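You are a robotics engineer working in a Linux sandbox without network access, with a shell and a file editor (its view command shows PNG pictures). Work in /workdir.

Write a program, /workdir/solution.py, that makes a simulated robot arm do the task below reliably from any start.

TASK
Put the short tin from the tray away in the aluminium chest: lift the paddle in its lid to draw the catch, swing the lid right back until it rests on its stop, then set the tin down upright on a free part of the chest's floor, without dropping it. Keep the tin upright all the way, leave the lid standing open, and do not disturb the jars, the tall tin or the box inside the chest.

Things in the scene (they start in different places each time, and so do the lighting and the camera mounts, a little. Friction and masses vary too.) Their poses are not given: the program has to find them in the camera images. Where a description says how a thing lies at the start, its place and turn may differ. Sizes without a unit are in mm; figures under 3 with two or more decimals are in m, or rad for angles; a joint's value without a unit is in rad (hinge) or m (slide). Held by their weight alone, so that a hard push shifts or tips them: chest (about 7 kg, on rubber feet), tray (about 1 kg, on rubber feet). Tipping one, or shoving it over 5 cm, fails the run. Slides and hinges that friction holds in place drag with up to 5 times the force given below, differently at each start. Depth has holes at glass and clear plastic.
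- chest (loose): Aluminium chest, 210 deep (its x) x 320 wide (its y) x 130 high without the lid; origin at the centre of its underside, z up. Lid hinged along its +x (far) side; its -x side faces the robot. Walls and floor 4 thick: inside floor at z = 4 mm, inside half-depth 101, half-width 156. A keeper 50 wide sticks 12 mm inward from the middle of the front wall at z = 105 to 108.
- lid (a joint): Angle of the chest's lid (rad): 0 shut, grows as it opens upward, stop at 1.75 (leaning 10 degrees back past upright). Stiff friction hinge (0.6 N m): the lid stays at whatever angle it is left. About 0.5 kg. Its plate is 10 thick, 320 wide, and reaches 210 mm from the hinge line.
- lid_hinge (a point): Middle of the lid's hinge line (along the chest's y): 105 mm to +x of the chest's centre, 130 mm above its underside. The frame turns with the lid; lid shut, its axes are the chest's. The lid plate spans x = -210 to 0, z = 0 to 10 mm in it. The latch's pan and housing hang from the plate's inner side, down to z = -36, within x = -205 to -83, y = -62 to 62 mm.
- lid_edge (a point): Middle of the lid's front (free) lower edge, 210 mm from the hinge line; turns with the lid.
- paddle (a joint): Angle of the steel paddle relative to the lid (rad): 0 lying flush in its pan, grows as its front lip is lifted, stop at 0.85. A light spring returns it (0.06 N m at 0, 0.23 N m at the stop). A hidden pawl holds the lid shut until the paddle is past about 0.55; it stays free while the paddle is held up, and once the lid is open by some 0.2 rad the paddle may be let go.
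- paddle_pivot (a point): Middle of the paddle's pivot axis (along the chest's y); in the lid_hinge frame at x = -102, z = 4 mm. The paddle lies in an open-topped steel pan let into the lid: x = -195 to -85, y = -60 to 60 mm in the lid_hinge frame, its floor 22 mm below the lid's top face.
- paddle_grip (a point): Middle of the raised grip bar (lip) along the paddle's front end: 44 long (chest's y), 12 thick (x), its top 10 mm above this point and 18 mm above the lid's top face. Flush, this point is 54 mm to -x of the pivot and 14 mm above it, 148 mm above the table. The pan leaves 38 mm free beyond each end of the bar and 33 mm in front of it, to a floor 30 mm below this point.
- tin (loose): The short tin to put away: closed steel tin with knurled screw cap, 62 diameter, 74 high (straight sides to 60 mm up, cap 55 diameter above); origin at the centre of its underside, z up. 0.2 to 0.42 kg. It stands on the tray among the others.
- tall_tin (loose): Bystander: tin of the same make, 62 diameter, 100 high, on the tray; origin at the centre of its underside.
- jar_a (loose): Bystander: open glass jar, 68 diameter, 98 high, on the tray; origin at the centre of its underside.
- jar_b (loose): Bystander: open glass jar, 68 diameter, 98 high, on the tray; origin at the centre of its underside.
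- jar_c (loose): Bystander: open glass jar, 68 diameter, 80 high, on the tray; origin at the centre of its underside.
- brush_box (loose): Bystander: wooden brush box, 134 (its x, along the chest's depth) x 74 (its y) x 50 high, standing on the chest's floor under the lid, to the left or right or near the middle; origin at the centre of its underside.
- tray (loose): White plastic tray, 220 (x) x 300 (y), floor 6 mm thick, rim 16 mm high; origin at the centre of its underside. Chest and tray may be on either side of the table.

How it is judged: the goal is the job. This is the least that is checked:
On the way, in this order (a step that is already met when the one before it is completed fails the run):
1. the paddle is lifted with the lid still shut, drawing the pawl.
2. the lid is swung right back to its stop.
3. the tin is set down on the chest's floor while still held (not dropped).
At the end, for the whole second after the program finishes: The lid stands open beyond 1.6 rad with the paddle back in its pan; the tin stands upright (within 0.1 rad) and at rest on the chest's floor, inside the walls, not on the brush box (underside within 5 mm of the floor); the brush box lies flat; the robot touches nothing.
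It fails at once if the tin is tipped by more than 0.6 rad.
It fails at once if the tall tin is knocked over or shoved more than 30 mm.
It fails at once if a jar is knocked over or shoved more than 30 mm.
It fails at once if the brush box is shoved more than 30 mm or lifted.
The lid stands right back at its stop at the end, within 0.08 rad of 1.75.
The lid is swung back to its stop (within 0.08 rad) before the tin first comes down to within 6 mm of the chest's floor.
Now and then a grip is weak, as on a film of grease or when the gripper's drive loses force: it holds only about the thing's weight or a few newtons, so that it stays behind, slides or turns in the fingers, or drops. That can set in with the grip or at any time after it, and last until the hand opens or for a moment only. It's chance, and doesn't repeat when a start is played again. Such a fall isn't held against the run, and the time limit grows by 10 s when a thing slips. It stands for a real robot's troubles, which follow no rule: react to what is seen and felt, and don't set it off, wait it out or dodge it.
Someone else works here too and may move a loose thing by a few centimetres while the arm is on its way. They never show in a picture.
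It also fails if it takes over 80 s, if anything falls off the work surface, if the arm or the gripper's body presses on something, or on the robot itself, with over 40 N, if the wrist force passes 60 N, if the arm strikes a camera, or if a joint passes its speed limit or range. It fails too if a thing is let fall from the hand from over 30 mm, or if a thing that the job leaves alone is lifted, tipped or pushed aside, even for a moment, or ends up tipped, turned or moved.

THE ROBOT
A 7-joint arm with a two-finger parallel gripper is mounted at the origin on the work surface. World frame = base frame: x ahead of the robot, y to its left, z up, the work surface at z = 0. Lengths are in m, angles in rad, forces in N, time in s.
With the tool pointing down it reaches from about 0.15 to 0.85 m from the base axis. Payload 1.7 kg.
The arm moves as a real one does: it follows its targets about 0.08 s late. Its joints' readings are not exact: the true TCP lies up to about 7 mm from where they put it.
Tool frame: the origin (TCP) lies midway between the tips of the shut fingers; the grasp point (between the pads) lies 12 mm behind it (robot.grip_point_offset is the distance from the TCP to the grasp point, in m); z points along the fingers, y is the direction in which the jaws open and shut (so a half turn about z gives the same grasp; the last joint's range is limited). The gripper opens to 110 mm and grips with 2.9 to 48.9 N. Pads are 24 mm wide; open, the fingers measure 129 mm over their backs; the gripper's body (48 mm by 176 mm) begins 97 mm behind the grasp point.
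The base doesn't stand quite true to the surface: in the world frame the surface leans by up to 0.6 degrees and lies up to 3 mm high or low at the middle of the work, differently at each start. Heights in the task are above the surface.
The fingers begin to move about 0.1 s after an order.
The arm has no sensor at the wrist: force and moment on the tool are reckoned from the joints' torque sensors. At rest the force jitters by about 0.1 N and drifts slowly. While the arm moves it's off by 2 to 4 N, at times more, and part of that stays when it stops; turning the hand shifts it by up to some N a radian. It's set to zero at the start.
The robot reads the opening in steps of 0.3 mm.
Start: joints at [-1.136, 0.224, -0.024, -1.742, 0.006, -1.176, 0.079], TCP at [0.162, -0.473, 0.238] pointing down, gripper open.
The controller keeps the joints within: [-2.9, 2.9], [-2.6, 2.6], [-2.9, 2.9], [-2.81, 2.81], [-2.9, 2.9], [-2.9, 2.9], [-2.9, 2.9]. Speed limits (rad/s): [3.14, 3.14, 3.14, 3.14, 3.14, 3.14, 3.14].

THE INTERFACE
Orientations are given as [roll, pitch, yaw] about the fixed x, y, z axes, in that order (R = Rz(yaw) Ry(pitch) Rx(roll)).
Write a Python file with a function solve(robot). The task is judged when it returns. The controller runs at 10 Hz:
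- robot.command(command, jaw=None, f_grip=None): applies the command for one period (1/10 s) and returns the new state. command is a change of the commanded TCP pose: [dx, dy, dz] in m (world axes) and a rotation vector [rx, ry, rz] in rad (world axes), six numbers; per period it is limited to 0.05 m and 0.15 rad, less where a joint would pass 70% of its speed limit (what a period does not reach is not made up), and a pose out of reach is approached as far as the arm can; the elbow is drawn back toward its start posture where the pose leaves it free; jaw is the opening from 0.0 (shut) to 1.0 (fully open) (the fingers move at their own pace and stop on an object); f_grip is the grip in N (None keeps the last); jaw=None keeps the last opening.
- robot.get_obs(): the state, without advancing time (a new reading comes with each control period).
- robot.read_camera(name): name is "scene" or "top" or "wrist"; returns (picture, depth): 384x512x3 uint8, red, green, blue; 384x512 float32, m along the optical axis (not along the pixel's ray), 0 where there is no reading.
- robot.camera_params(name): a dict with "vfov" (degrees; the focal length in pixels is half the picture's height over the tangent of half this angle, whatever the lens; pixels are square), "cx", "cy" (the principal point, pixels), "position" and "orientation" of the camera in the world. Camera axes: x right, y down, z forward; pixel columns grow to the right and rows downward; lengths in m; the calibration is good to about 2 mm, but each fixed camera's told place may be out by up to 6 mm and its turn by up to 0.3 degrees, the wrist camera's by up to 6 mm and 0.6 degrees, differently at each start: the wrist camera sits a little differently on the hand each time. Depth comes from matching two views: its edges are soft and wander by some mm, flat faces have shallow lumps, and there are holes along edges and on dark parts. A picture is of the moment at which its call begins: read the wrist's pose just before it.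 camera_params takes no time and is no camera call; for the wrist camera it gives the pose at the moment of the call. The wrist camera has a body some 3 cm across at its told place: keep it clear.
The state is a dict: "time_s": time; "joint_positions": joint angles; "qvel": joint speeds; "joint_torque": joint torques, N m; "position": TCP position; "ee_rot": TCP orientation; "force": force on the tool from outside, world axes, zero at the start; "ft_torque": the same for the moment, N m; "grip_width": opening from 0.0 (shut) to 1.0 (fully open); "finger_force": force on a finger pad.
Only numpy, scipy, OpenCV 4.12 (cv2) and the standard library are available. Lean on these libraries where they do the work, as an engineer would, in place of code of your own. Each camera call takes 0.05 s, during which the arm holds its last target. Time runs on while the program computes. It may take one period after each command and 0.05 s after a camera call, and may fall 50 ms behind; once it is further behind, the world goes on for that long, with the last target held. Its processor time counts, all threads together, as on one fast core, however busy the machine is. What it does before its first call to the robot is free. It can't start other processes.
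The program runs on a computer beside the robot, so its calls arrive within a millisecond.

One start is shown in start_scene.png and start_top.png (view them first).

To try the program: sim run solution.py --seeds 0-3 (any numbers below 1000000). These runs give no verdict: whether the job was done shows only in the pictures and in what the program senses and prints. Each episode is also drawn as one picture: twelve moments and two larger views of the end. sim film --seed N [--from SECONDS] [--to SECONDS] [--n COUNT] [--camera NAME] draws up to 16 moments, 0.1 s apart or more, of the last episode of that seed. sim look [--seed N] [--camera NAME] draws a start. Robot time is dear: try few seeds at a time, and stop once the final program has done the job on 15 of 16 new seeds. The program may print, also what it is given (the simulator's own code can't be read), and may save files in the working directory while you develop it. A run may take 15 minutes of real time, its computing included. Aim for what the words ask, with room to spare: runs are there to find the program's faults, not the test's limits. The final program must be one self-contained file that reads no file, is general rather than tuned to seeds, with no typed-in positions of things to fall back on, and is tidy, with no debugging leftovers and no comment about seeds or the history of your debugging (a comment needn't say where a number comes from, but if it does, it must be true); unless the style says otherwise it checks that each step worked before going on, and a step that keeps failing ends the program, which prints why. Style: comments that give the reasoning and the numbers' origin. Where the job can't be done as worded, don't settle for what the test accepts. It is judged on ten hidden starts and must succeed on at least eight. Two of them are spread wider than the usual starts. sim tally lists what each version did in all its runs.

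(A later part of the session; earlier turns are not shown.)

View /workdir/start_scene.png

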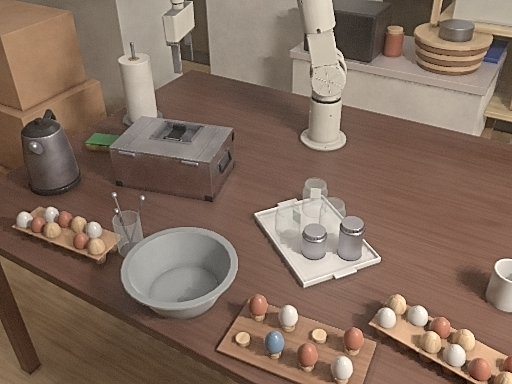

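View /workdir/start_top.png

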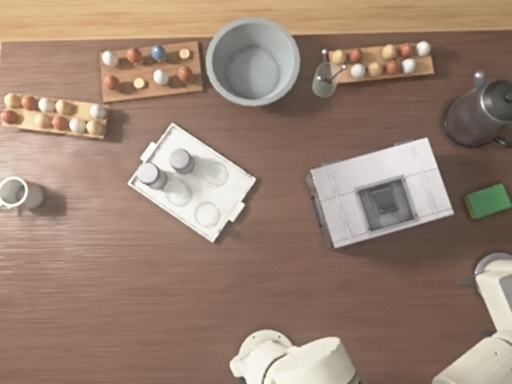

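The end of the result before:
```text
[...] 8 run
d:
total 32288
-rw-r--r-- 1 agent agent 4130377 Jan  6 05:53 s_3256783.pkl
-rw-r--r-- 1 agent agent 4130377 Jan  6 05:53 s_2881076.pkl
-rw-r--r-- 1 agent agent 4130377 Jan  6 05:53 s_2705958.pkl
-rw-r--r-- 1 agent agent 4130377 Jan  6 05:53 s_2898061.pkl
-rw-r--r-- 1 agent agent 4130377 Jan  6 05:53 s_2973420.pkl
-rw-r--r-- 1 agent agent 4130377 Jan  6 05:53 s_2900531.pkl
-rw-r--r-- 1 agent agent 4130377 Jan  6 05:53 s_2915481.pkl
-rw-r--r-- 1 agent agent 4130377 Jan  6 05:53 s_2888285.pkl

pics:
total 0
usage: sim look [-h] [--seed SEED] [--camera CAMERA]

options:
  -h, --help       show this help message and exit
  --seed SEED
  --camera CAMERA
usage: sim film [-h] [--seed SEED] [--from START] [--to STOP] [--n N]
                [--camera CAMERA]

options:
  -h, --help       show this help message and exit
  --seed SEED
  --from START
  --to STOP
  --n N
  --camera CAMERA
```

```bash
cd /workdir; cd d; i=0; for k in 2973420 2900531 2888285 2915481 2881076 2898061 3256783 2705958; do mv s_$k.pkl s$i.pkl; i=$((i+1)); done; cd ..; cat > v.py <<'E'
import pickle,numpy as np,cv2
Ds=[pickle.load(open(f'd/s{i}.pkl','rb')) for i in range(8)]
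im=[D['top'][1][...,::-1] for D in Ds]+[Ds[0]['wrist'][1][...,::-1]]
cv2.imwrite('a.png',np.vstack([np.hstack(im[i*3:i*3+3]) for i in range(3)]))
from scipy.spatial.transform import Rotation as R
def cloud(p,d):
    f=192/np.tan(np.radians(p['vfov'])/2); v,u=np.mgrid[:384,:512]
    P=np.dstack([(u-p['cx'])/f*d,(v-p['cy'])/f*d,d])
    return P@R.from_euler('xyz',p['orientation']).as_matrix().T+p['position']
rows=[]
for D in Ds[:3]:
    r=[]
    for c in('top','scene','wrist'):
        P=cloud(D[c][0],D[c][2]); h=cv2.applyColorMap(np.clip((P[...,2]+.02)/.2*255,0,255).astype('u1'),cv2.COLORMAP_TURBO); h[D[c][2]==0]=0; r.append(h)
    rows.append(np.hstack(r))
cv2.imwrite('b.png',np.vstack(rows))
E
python3 v.py; ls . pics
```

View /workdir/a.png

View /workdir/b.png

```text
.:
a.png
b.png
d
grab.py
pics
start_scene.png
start_top.png
v.py

pics:
```

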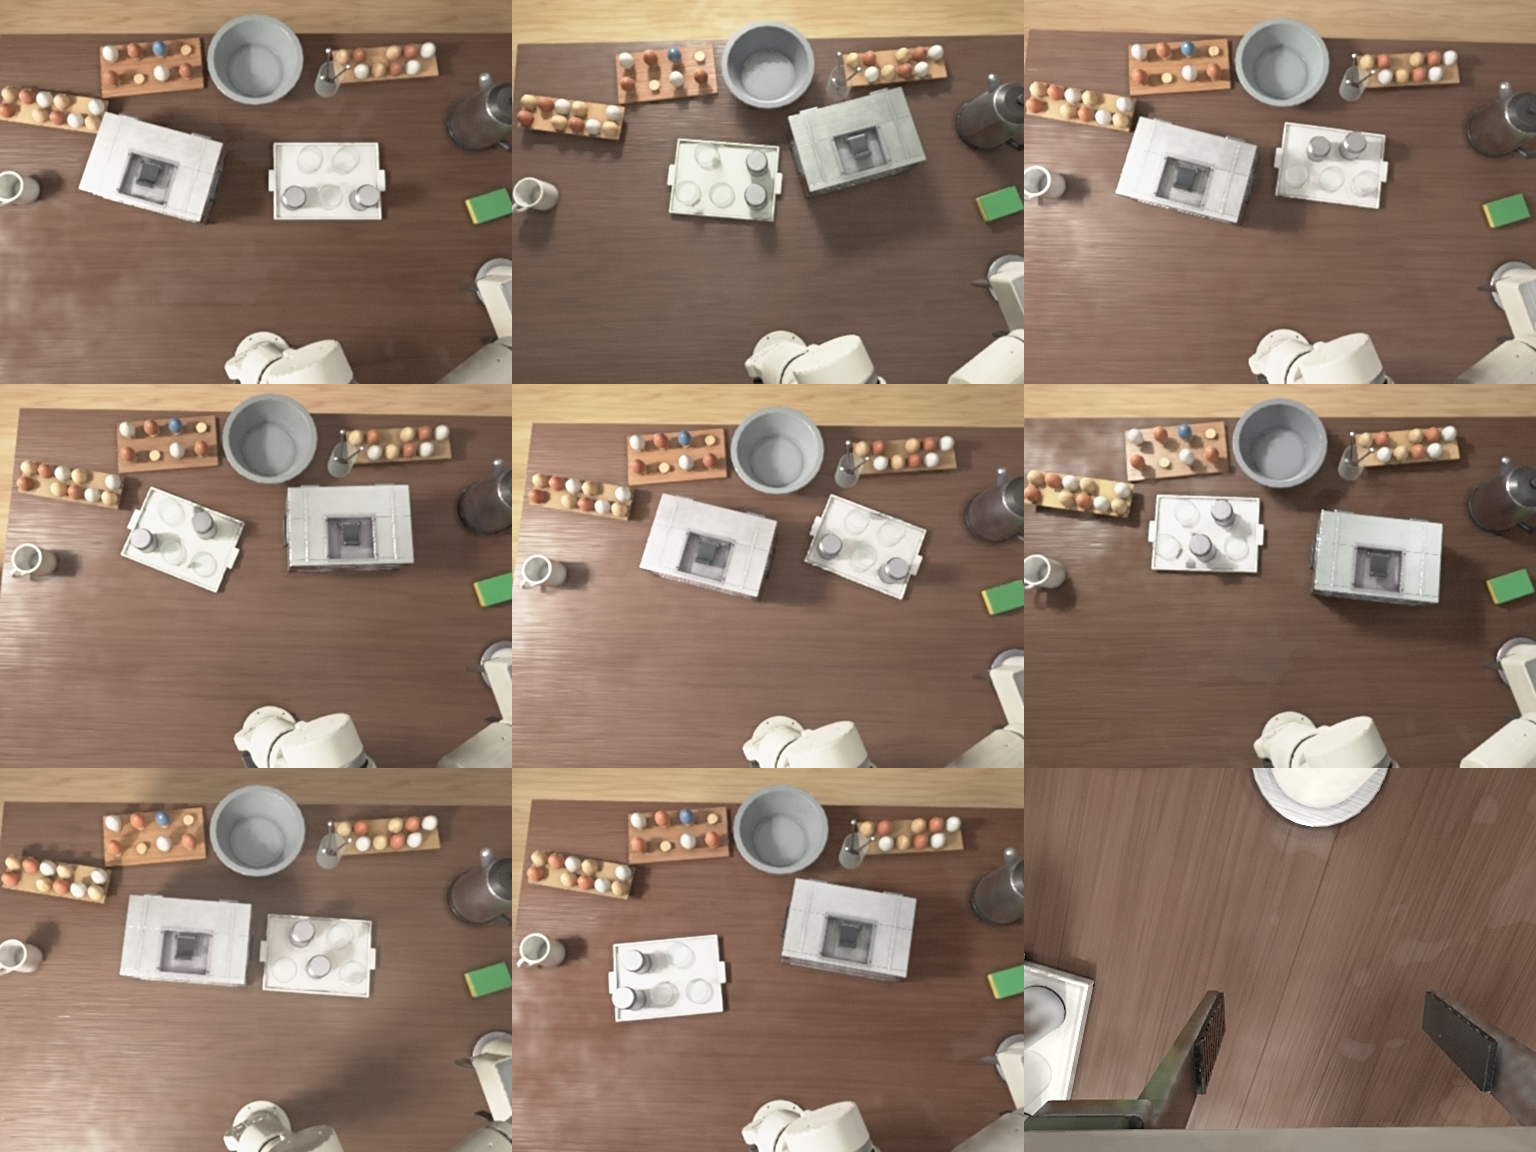

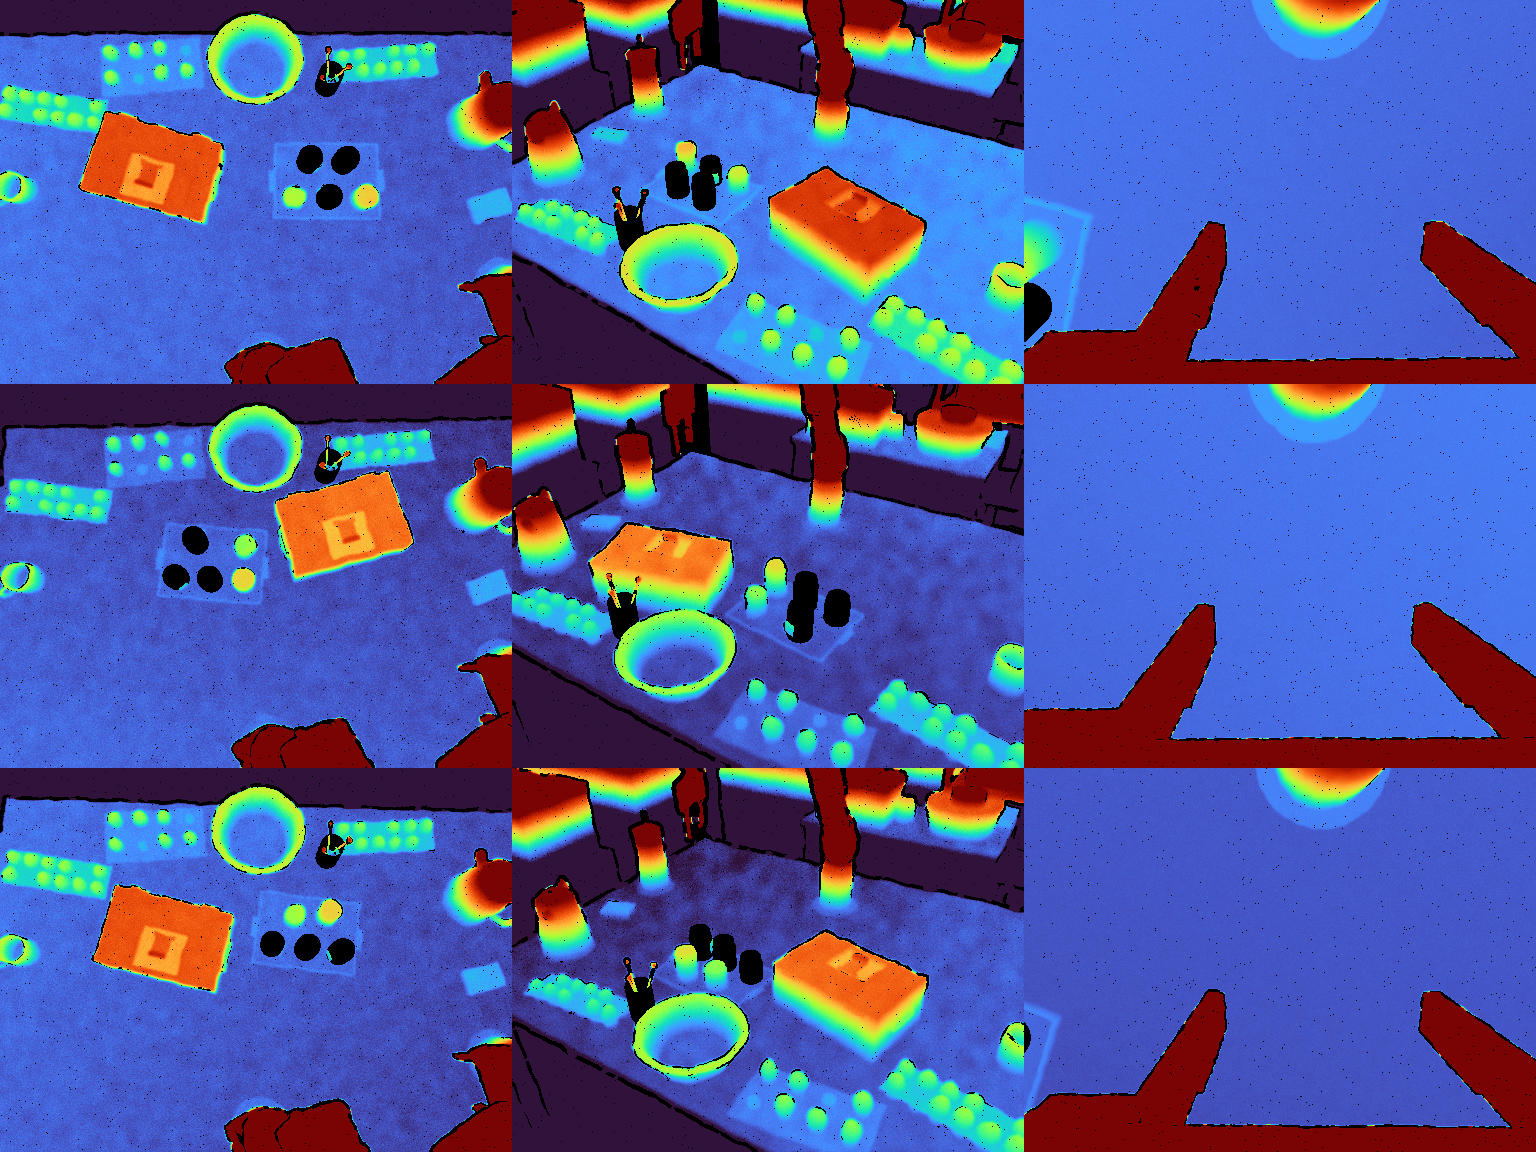

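```bash
cd /workdir; cat > probe.py <<'E'
import numpy as np, pickle, cv2
from scipy.spatial.transform import Rotation as R
def cloud(p,d):
    f=192/np.tan(np.radians(p['vfov'])/2); v,u=np.mgrid[:384,:512]
    P=np.dstack([(u-p['cx'])/f*d,(v-p['cy'])/f*d,d])
    return P@R.from_euler('xyz',p['orientation']).as_matrix().T+p['position']
def solve(robot):
    L=[];S=[]
    o=robot.get_obs(); st=[o['position'].copy(),R.from_euler('xyz',o['ee_rot'])]
    def shot(c='wrist'):
        o=robot.get_obs();p=robot.camera_params(c); S.append((c,o,p)+tuple(robot.read_camera(c))); return S[-1]
    def mv(p,r,T,jaw=None):
        n=int(T*10); dp=p-st[0]; dr=(r*st[1].inv()).as_rotvec(); s=np.linspace(0,1,n+1); s=s*s*(3-2*s)
        for k in list(np.diff(s))+[0]*5:
            st[0]=st[0]+dp*k; st[1]=R.from_rotvec(dr*k)*st[1]
            L.append((st[0].copy(),jaw,robot.command(np.r_[dp*k,dr*k],jaw=jaw)))
        print('err',np.round((L[-1][2]['position']-p)*1e3,1),np.round(L[-1][2]['joint_positions'],2),np.round(L[-1][2]['force'],1))
    s=shot('top'); P=cloud(s[2],s[4]); m=((abs(P[...,2]-.135)<.03)&(s[4]>0)).astype('u1')
    n,l,ss,_=cv2.connectedComponentsWithStats(m); k=1+ss[1:,4].argmax()
    c,(w,h),a=cv2.minAreaRect(P[l==k][:,:2].astype('f4')); yaw=(np.radians(a)+np.pi/4)%(np.pi/2)-np.pi/4
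    print(c,w,h,yaw); Z=R.from_euler('z',yaw); W=lambda *v:Z.apply(v)+np.r_[c,0]
    T=lambda t,y=0:Z*R.from_euler('y',t)*R.from_euler('z',y)*R.from_euler('x',np.pi)
    shot(); mv(W(-.05,0,.30),T(0),2.5); shot()
    mv(W(-.05,0,.22),T(0),1,.7); shot()
    mv(W(-.05,0,.18),T(0),1,.7); shot()
    mv(W(-.07,0,.18),T(-.5),1.5,.7); shot();shot('scene')
    mv(W(-.12,0,.20),T(-1.0),1.5,.4); shot();shot('scene')
    mv(W(-.05,0,.30),T(0,1.5),2.5,0); shot();shot('scene')
    mv(W(0,0,.30),T(.4,0),2.5,0); shot();shot('scene')
    pickle.dump((L,S),open('d/p_%d.pkl'%int(S[0][2]['position'][0]*1e7),'wb'))
E
sim run probe.py --seeds 0-1; cat > v2.py <<'E'
import pickle,numpy as np,cv2
L,S=pickle.load(open('d/p_2973420.pkl','rb'))
im=[s[3][...,::-1] for s in S[2:]]; im.append(im[0]*0)
cv2.imwrite('a.png',np.vstack([np.hstack(im[i*3:i*3+3]) for i in range(4)]))
E
python3 v2.py
```

View /workdir/a.png

```text
seed 0: ran (17.95 s)
  peaks (forces smoothed over 0.04 s; joint_speed as a share of its limit): {'wrist_N': 0.8, 'joint_speed': 0.7}
  printed:
    (0.5292714834213257, 0.29237812757492065) 0.34332820773124695 0.22704099118709564 -0.2718393719506933
    err [-0.6 -1.9  0.3] [ 0.21  0.26  0.55 -1.56 -0.14 -1.36  1.05] [-7.  -1.6 -1.2]
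    err [-0.5 -1.4  0.1] [ 0.4   0.33  0.31 -1.65 -0.11 -1.18  1.01] [-7.8 -2.3 -0.1]
    err [-0.5 -1.5  0.1] [ 0.51  0.37  0.17 -1.68 -0.07 -1.09  0.97] [-7.1 -0.9 -0.8]
    err [-0.3 -1.7  0.1] [ 1.01  0.29 -0.11 -2.   -0.64 -0.77  1.63] [-6.3 -2.3 -3. ]
    err [-0.2 -1.5  0.4] [ 1.47  0.39 -0.27 -2.2  -1.23 -0.98  2.46] [-2.9 -3.  -6.1]
    err [-2.4 -1.6 -4.3] [ 0.68  0.3  -0.03 -1.51 -0.   -1.3  -0.54] [-10.6 -12.8  -1.3]
    err [-2.4 -1.8 -3.9] [ 0.44  0.6   0.02 -1.08  0.22 -1.77  0.78] [-8.  -0.8  1.6]
seed 1: ran (17.95 s)
  peaks (forces smoothed over 0.04 s; joint_speed as a share of its limit): {'wrist_N': 0.57, 'joint_speed': 0.39}
  printed:
    (0.5956688523292542, -0.20592111349105835) 0.2273939847946167 0.3345653712749481 0.236156924861483
    err [-0.2 -0.4  0.3] [-0.51  0.32  0.28 -1.46 -0.09 -1.37 -0.47] [-0.1  8.5 -0.2]
    err [-0.1 -0.2  0.2] [-0.43  0.38  0.16 -1.57 -0.06 -1.2  -0.49] [0.7 7.4 0.3]
    err [-0.3 -0.2  0. ] [-0.38  0.42  0.1  -1.61 -0.04 -1.11 -0.51] [-0.   8.   1.1]
    err [ 0.  -0.4  0.5] [-0.63  0.22  0.12 -1.95  0.52 -0.66 -1.12] [0.  7.4 2.8]
    err [-0.2 -0.   0. ] [-1.    0.24  0.07 -2.19  1.42 -0.89 -2.26] [-2.6  5.5  2.3]
    err [-0.1 -0.5  0.3] [-0.45  0.33  0.19 -1.44 -0.06 -1.37 -1.99] [-5.2  9.7  0.7]
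    err [ 0.3 -0.3  0.1] [-0.18  0.71 -0.01 -0.93 -0.16 -1.86 -0.44] [ 1.4  8.1 -2. ]
seed 0 drawn, picture: /workdir/pics/film_10_0.png
seed 1 drawn, picture: /workdir/pics/film_10_1.png
2 run
```

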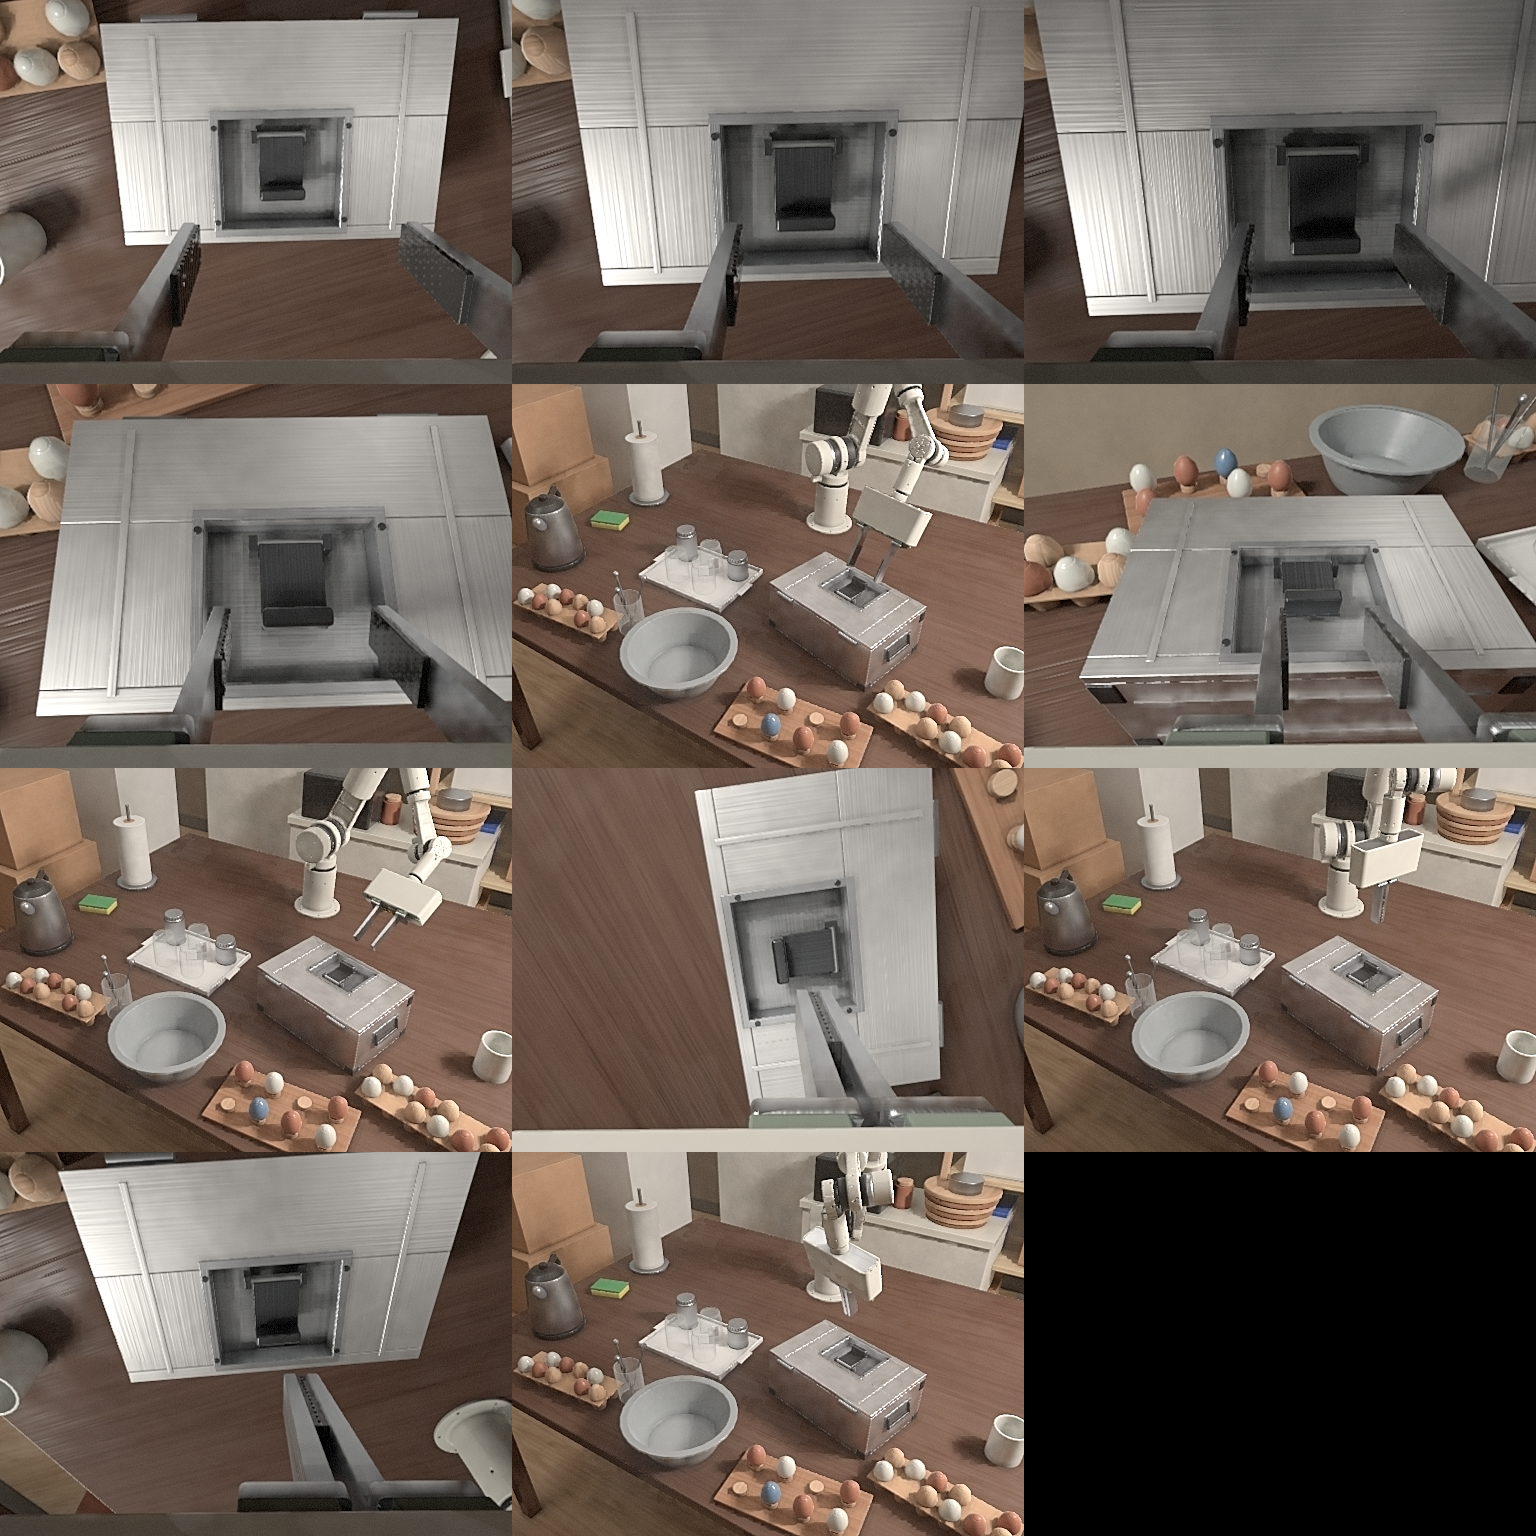

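```bash
cd /workdir; python3 -c "import matplotlib; print('mpl')"; cat > v3.py <<'E'
import pickle,numpy as np,cv2
from probe import *
from scipy.optimize import least_squares
L,S=pickle.load(open('d/p_2973420.pkl','rb'));L1,S1=pickle.load(open('d/p_2900531.pkl','rb'))
def fk(q,d):
    p=np.zeros(3);r=R.identity()
    for i,(ax,sg) in enumerate(zip('zyzyzyz',[1,1,1,-1,1,-1,1])):
        p=p+r.apply(d[i]); r=r*R.from_euler(ax,sg*q[i])
    return p+r.apply(d[7]),r
O=[l[2] for l in (L+L1)[::6]]
def D(x):
    d=np.zeros((8,3)); d[1,2]=x[0];d[3,2]=x[1];d[5,2]=x[2];d[7,2]=x[3];d[3,0]=x[4];d[4,0]=x[5];d[6,0]=x[6];d[1,0]=x[7];return d
s=least_squares(lambda x:np.concatenate([fk(o['joint_positions'],D(x))[0]-o['position'] for o in O]),[.3,.4,.4,.3,0,0,0,0]);print(s.x.round(4),abs(s.fun).max())
print([(fk(o['joint_positions'],D(s.x))[1].inv()*R.from_euler('xyz',o['ee_rot'])).as_rotvec().round(3) for o in O[::15]])
print([round(l[2]['grip_width'],2) for l in L if l[1]is not None][:12],[round(l[2]['grip_width'],2) for l in L if l[1]==0][:12])
def sc(P,a,b,ra,rb,c,k=4):
    im=np.zeros((400,600,3),'u1'); u=((P[:,a]*1e3-ra)*k).astype(int); v=((P[:,b]*1e3-rb)*k).astype(int); m=(u>=0)&(u<600)&(v>=0)&(v<400)
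    for g in range(-200,200,10):
        cv2.line(im,(int((g-ra)*k),0),(int((g-ra)*k),400),(50 if g else 160,)*3);cv2.line(im,(0,int((g-rb)*k)),(600,int((g-rb)*k)),(50 if g else 160,)*3)
    im[v[m],u[m]]=cv2.applyColorMap(np.clip(c[m]*255,0,255).astype('u1')[:,None],cv2.COLORMAP_TURBO)[:,0]; return im
rows=[]
for s in (S[1],S1[1],S[2+1],S1[9]):
    c,o,p,rgb,d=s; P=R.from_euler('xyz',o['ee_rot']).inv().apply(cloud(p,d)[d>0]-o['position']); P=P[P[:,2]<.02]
    rows.append(np.hstack([sc(P,1,2,-75,-80,(P[:,0]+.02)/.04),sc(P,0,2,-75,-80,(P[:,1]+.07)/.14),sc(P[P[:,2]>-.04],1,0,-75,-50,(P[P[:,2]>-.04][:,2]+.04)/.05)]))
cv2.imwrite('a.png',np.vstack(rows))
rows=[]
for SS in (S,S1):
  r=[]
  for s in (SS[2],SS[3],SS[5]):
    c,o,p,rgb,d=s;P=cloud(p,d);h=cv2.applyColorMap(np.clip((P[...,2]-.11)/.06*255,0,255).astype('u1'),cv2.COLORMAP_TURBO); h[d==0]=0; r.append(h)
  rows.append(np.hstack(r))
cv2.imwrite('b.png',np.vstack(rows))
for l in L[:50:2]: print((l[2]['position']-l[0]).round(4),l[2]['force'].round(1))
E
python3 v3.py
```

View /workdir/a.png

View /workdir/b.png

```text
[ 0.2935  0.4465  0.4109  0.3209 -0.0287  0.0276  0.0222  0.0935] 0.05025844729238049
[array([-0.   ,  0.   ,  3.142]), array([-0.   ,  0.   ,  3.142]), array([ 0.   , -0.   ,  3.142]), array([ 0.   , -0.   ,  3.142])]
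[1.0, 0.91, 0.77, 0.71, 0.7, 0.7, 0.7, 0.7, 0.7, 0.7, 0.7, 0.7] [0.4, 0.31, 0.17, 0.04, 0.0, 0.0, 0.0, 0.0, 0.0, 0.0, 0.0, 0.0]
[-0.0013 -0.003   0.0001] [-1.9 -0.5 -1.1]
[-0.0055 -0.0122 -0.0009] [-1.  -2.3 -0.4]
[-0.008  -0.0194 -0.0012] [-1.6 -2.5 -0. ]
[-0.0101 -0.0259 -0.0015] [-2.2 -1.2 -1.1]
[-0.0119 -0.0304 -0.0017] [-4.2 -1.1 -1. ]
[-0.0129 -0.0332 -0.0017] [-3.1 -1.  -1.3]
[-0.0139 -0.0348 -0.0021] [-5.   0.1 -0.6]
[-0.0145 -0.0349 -0.0019] [-5.1 -0.7 -2. ]
[-0.0137 -0.0319 -0.0016] [-6.2 -3.2 -0.9]
[-0.0121 -0.0274 -0.0013] [-8.3 -1.4 -2. ]
[-0.0099 -0.021  -0.001 ] [-9.1 -0.5 -1.4]
[-0.0073 -0.0119 -0.0005] [-7.8 -1.9 -1.6]
[-0.0036 -0.002   0.0001] [-7.9 -2.5 -1.7]
[-0.0009 -0.0017  0.0006] [-8.6 -2.3 -1.1]
[-0.0006 -0.0019  0.0005] [-8.  -1.9 -1. ]
[-0.0005 -0.0014  0.0018] [-7.6 -2.4  0.4]
[ 0.0004 -0.001   0.0073] [-8.4 -1.3  2.5]
[-0.0003 -0.0013  0.0083] [-8.2 -0.6  0.6]
[-0.0005 -0.0014  0.0074] [-8.7 -2.6  1.6]
[-0.0006 -0.0015  0.0041] [-8.  -0.8 -0.2]
[-0.0007 -0.0016 -0.0002] [-6.1 -1.8  1. ]
[-0.0007 -0.0016  0.    ] [-7.4 -2.  -1.2]
[-0.0005 -0.0014  0.0001] [-7.8 -2.3 -0.1]
[-0.0001 -0.0011  0.0026] [-8.3 -1.7 -0.2]
[ 0.0002 -0.001   0.0044] [-8.8 -1.7  0.9]
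Traceback (most recent call last):
  File "<string>", line 1, in <module>
    import matplotlib; print('mpl')
    ^^^^^^^^^^^^^^^^^
ModuleNotFoundError: No module named 'matplotlib'
```

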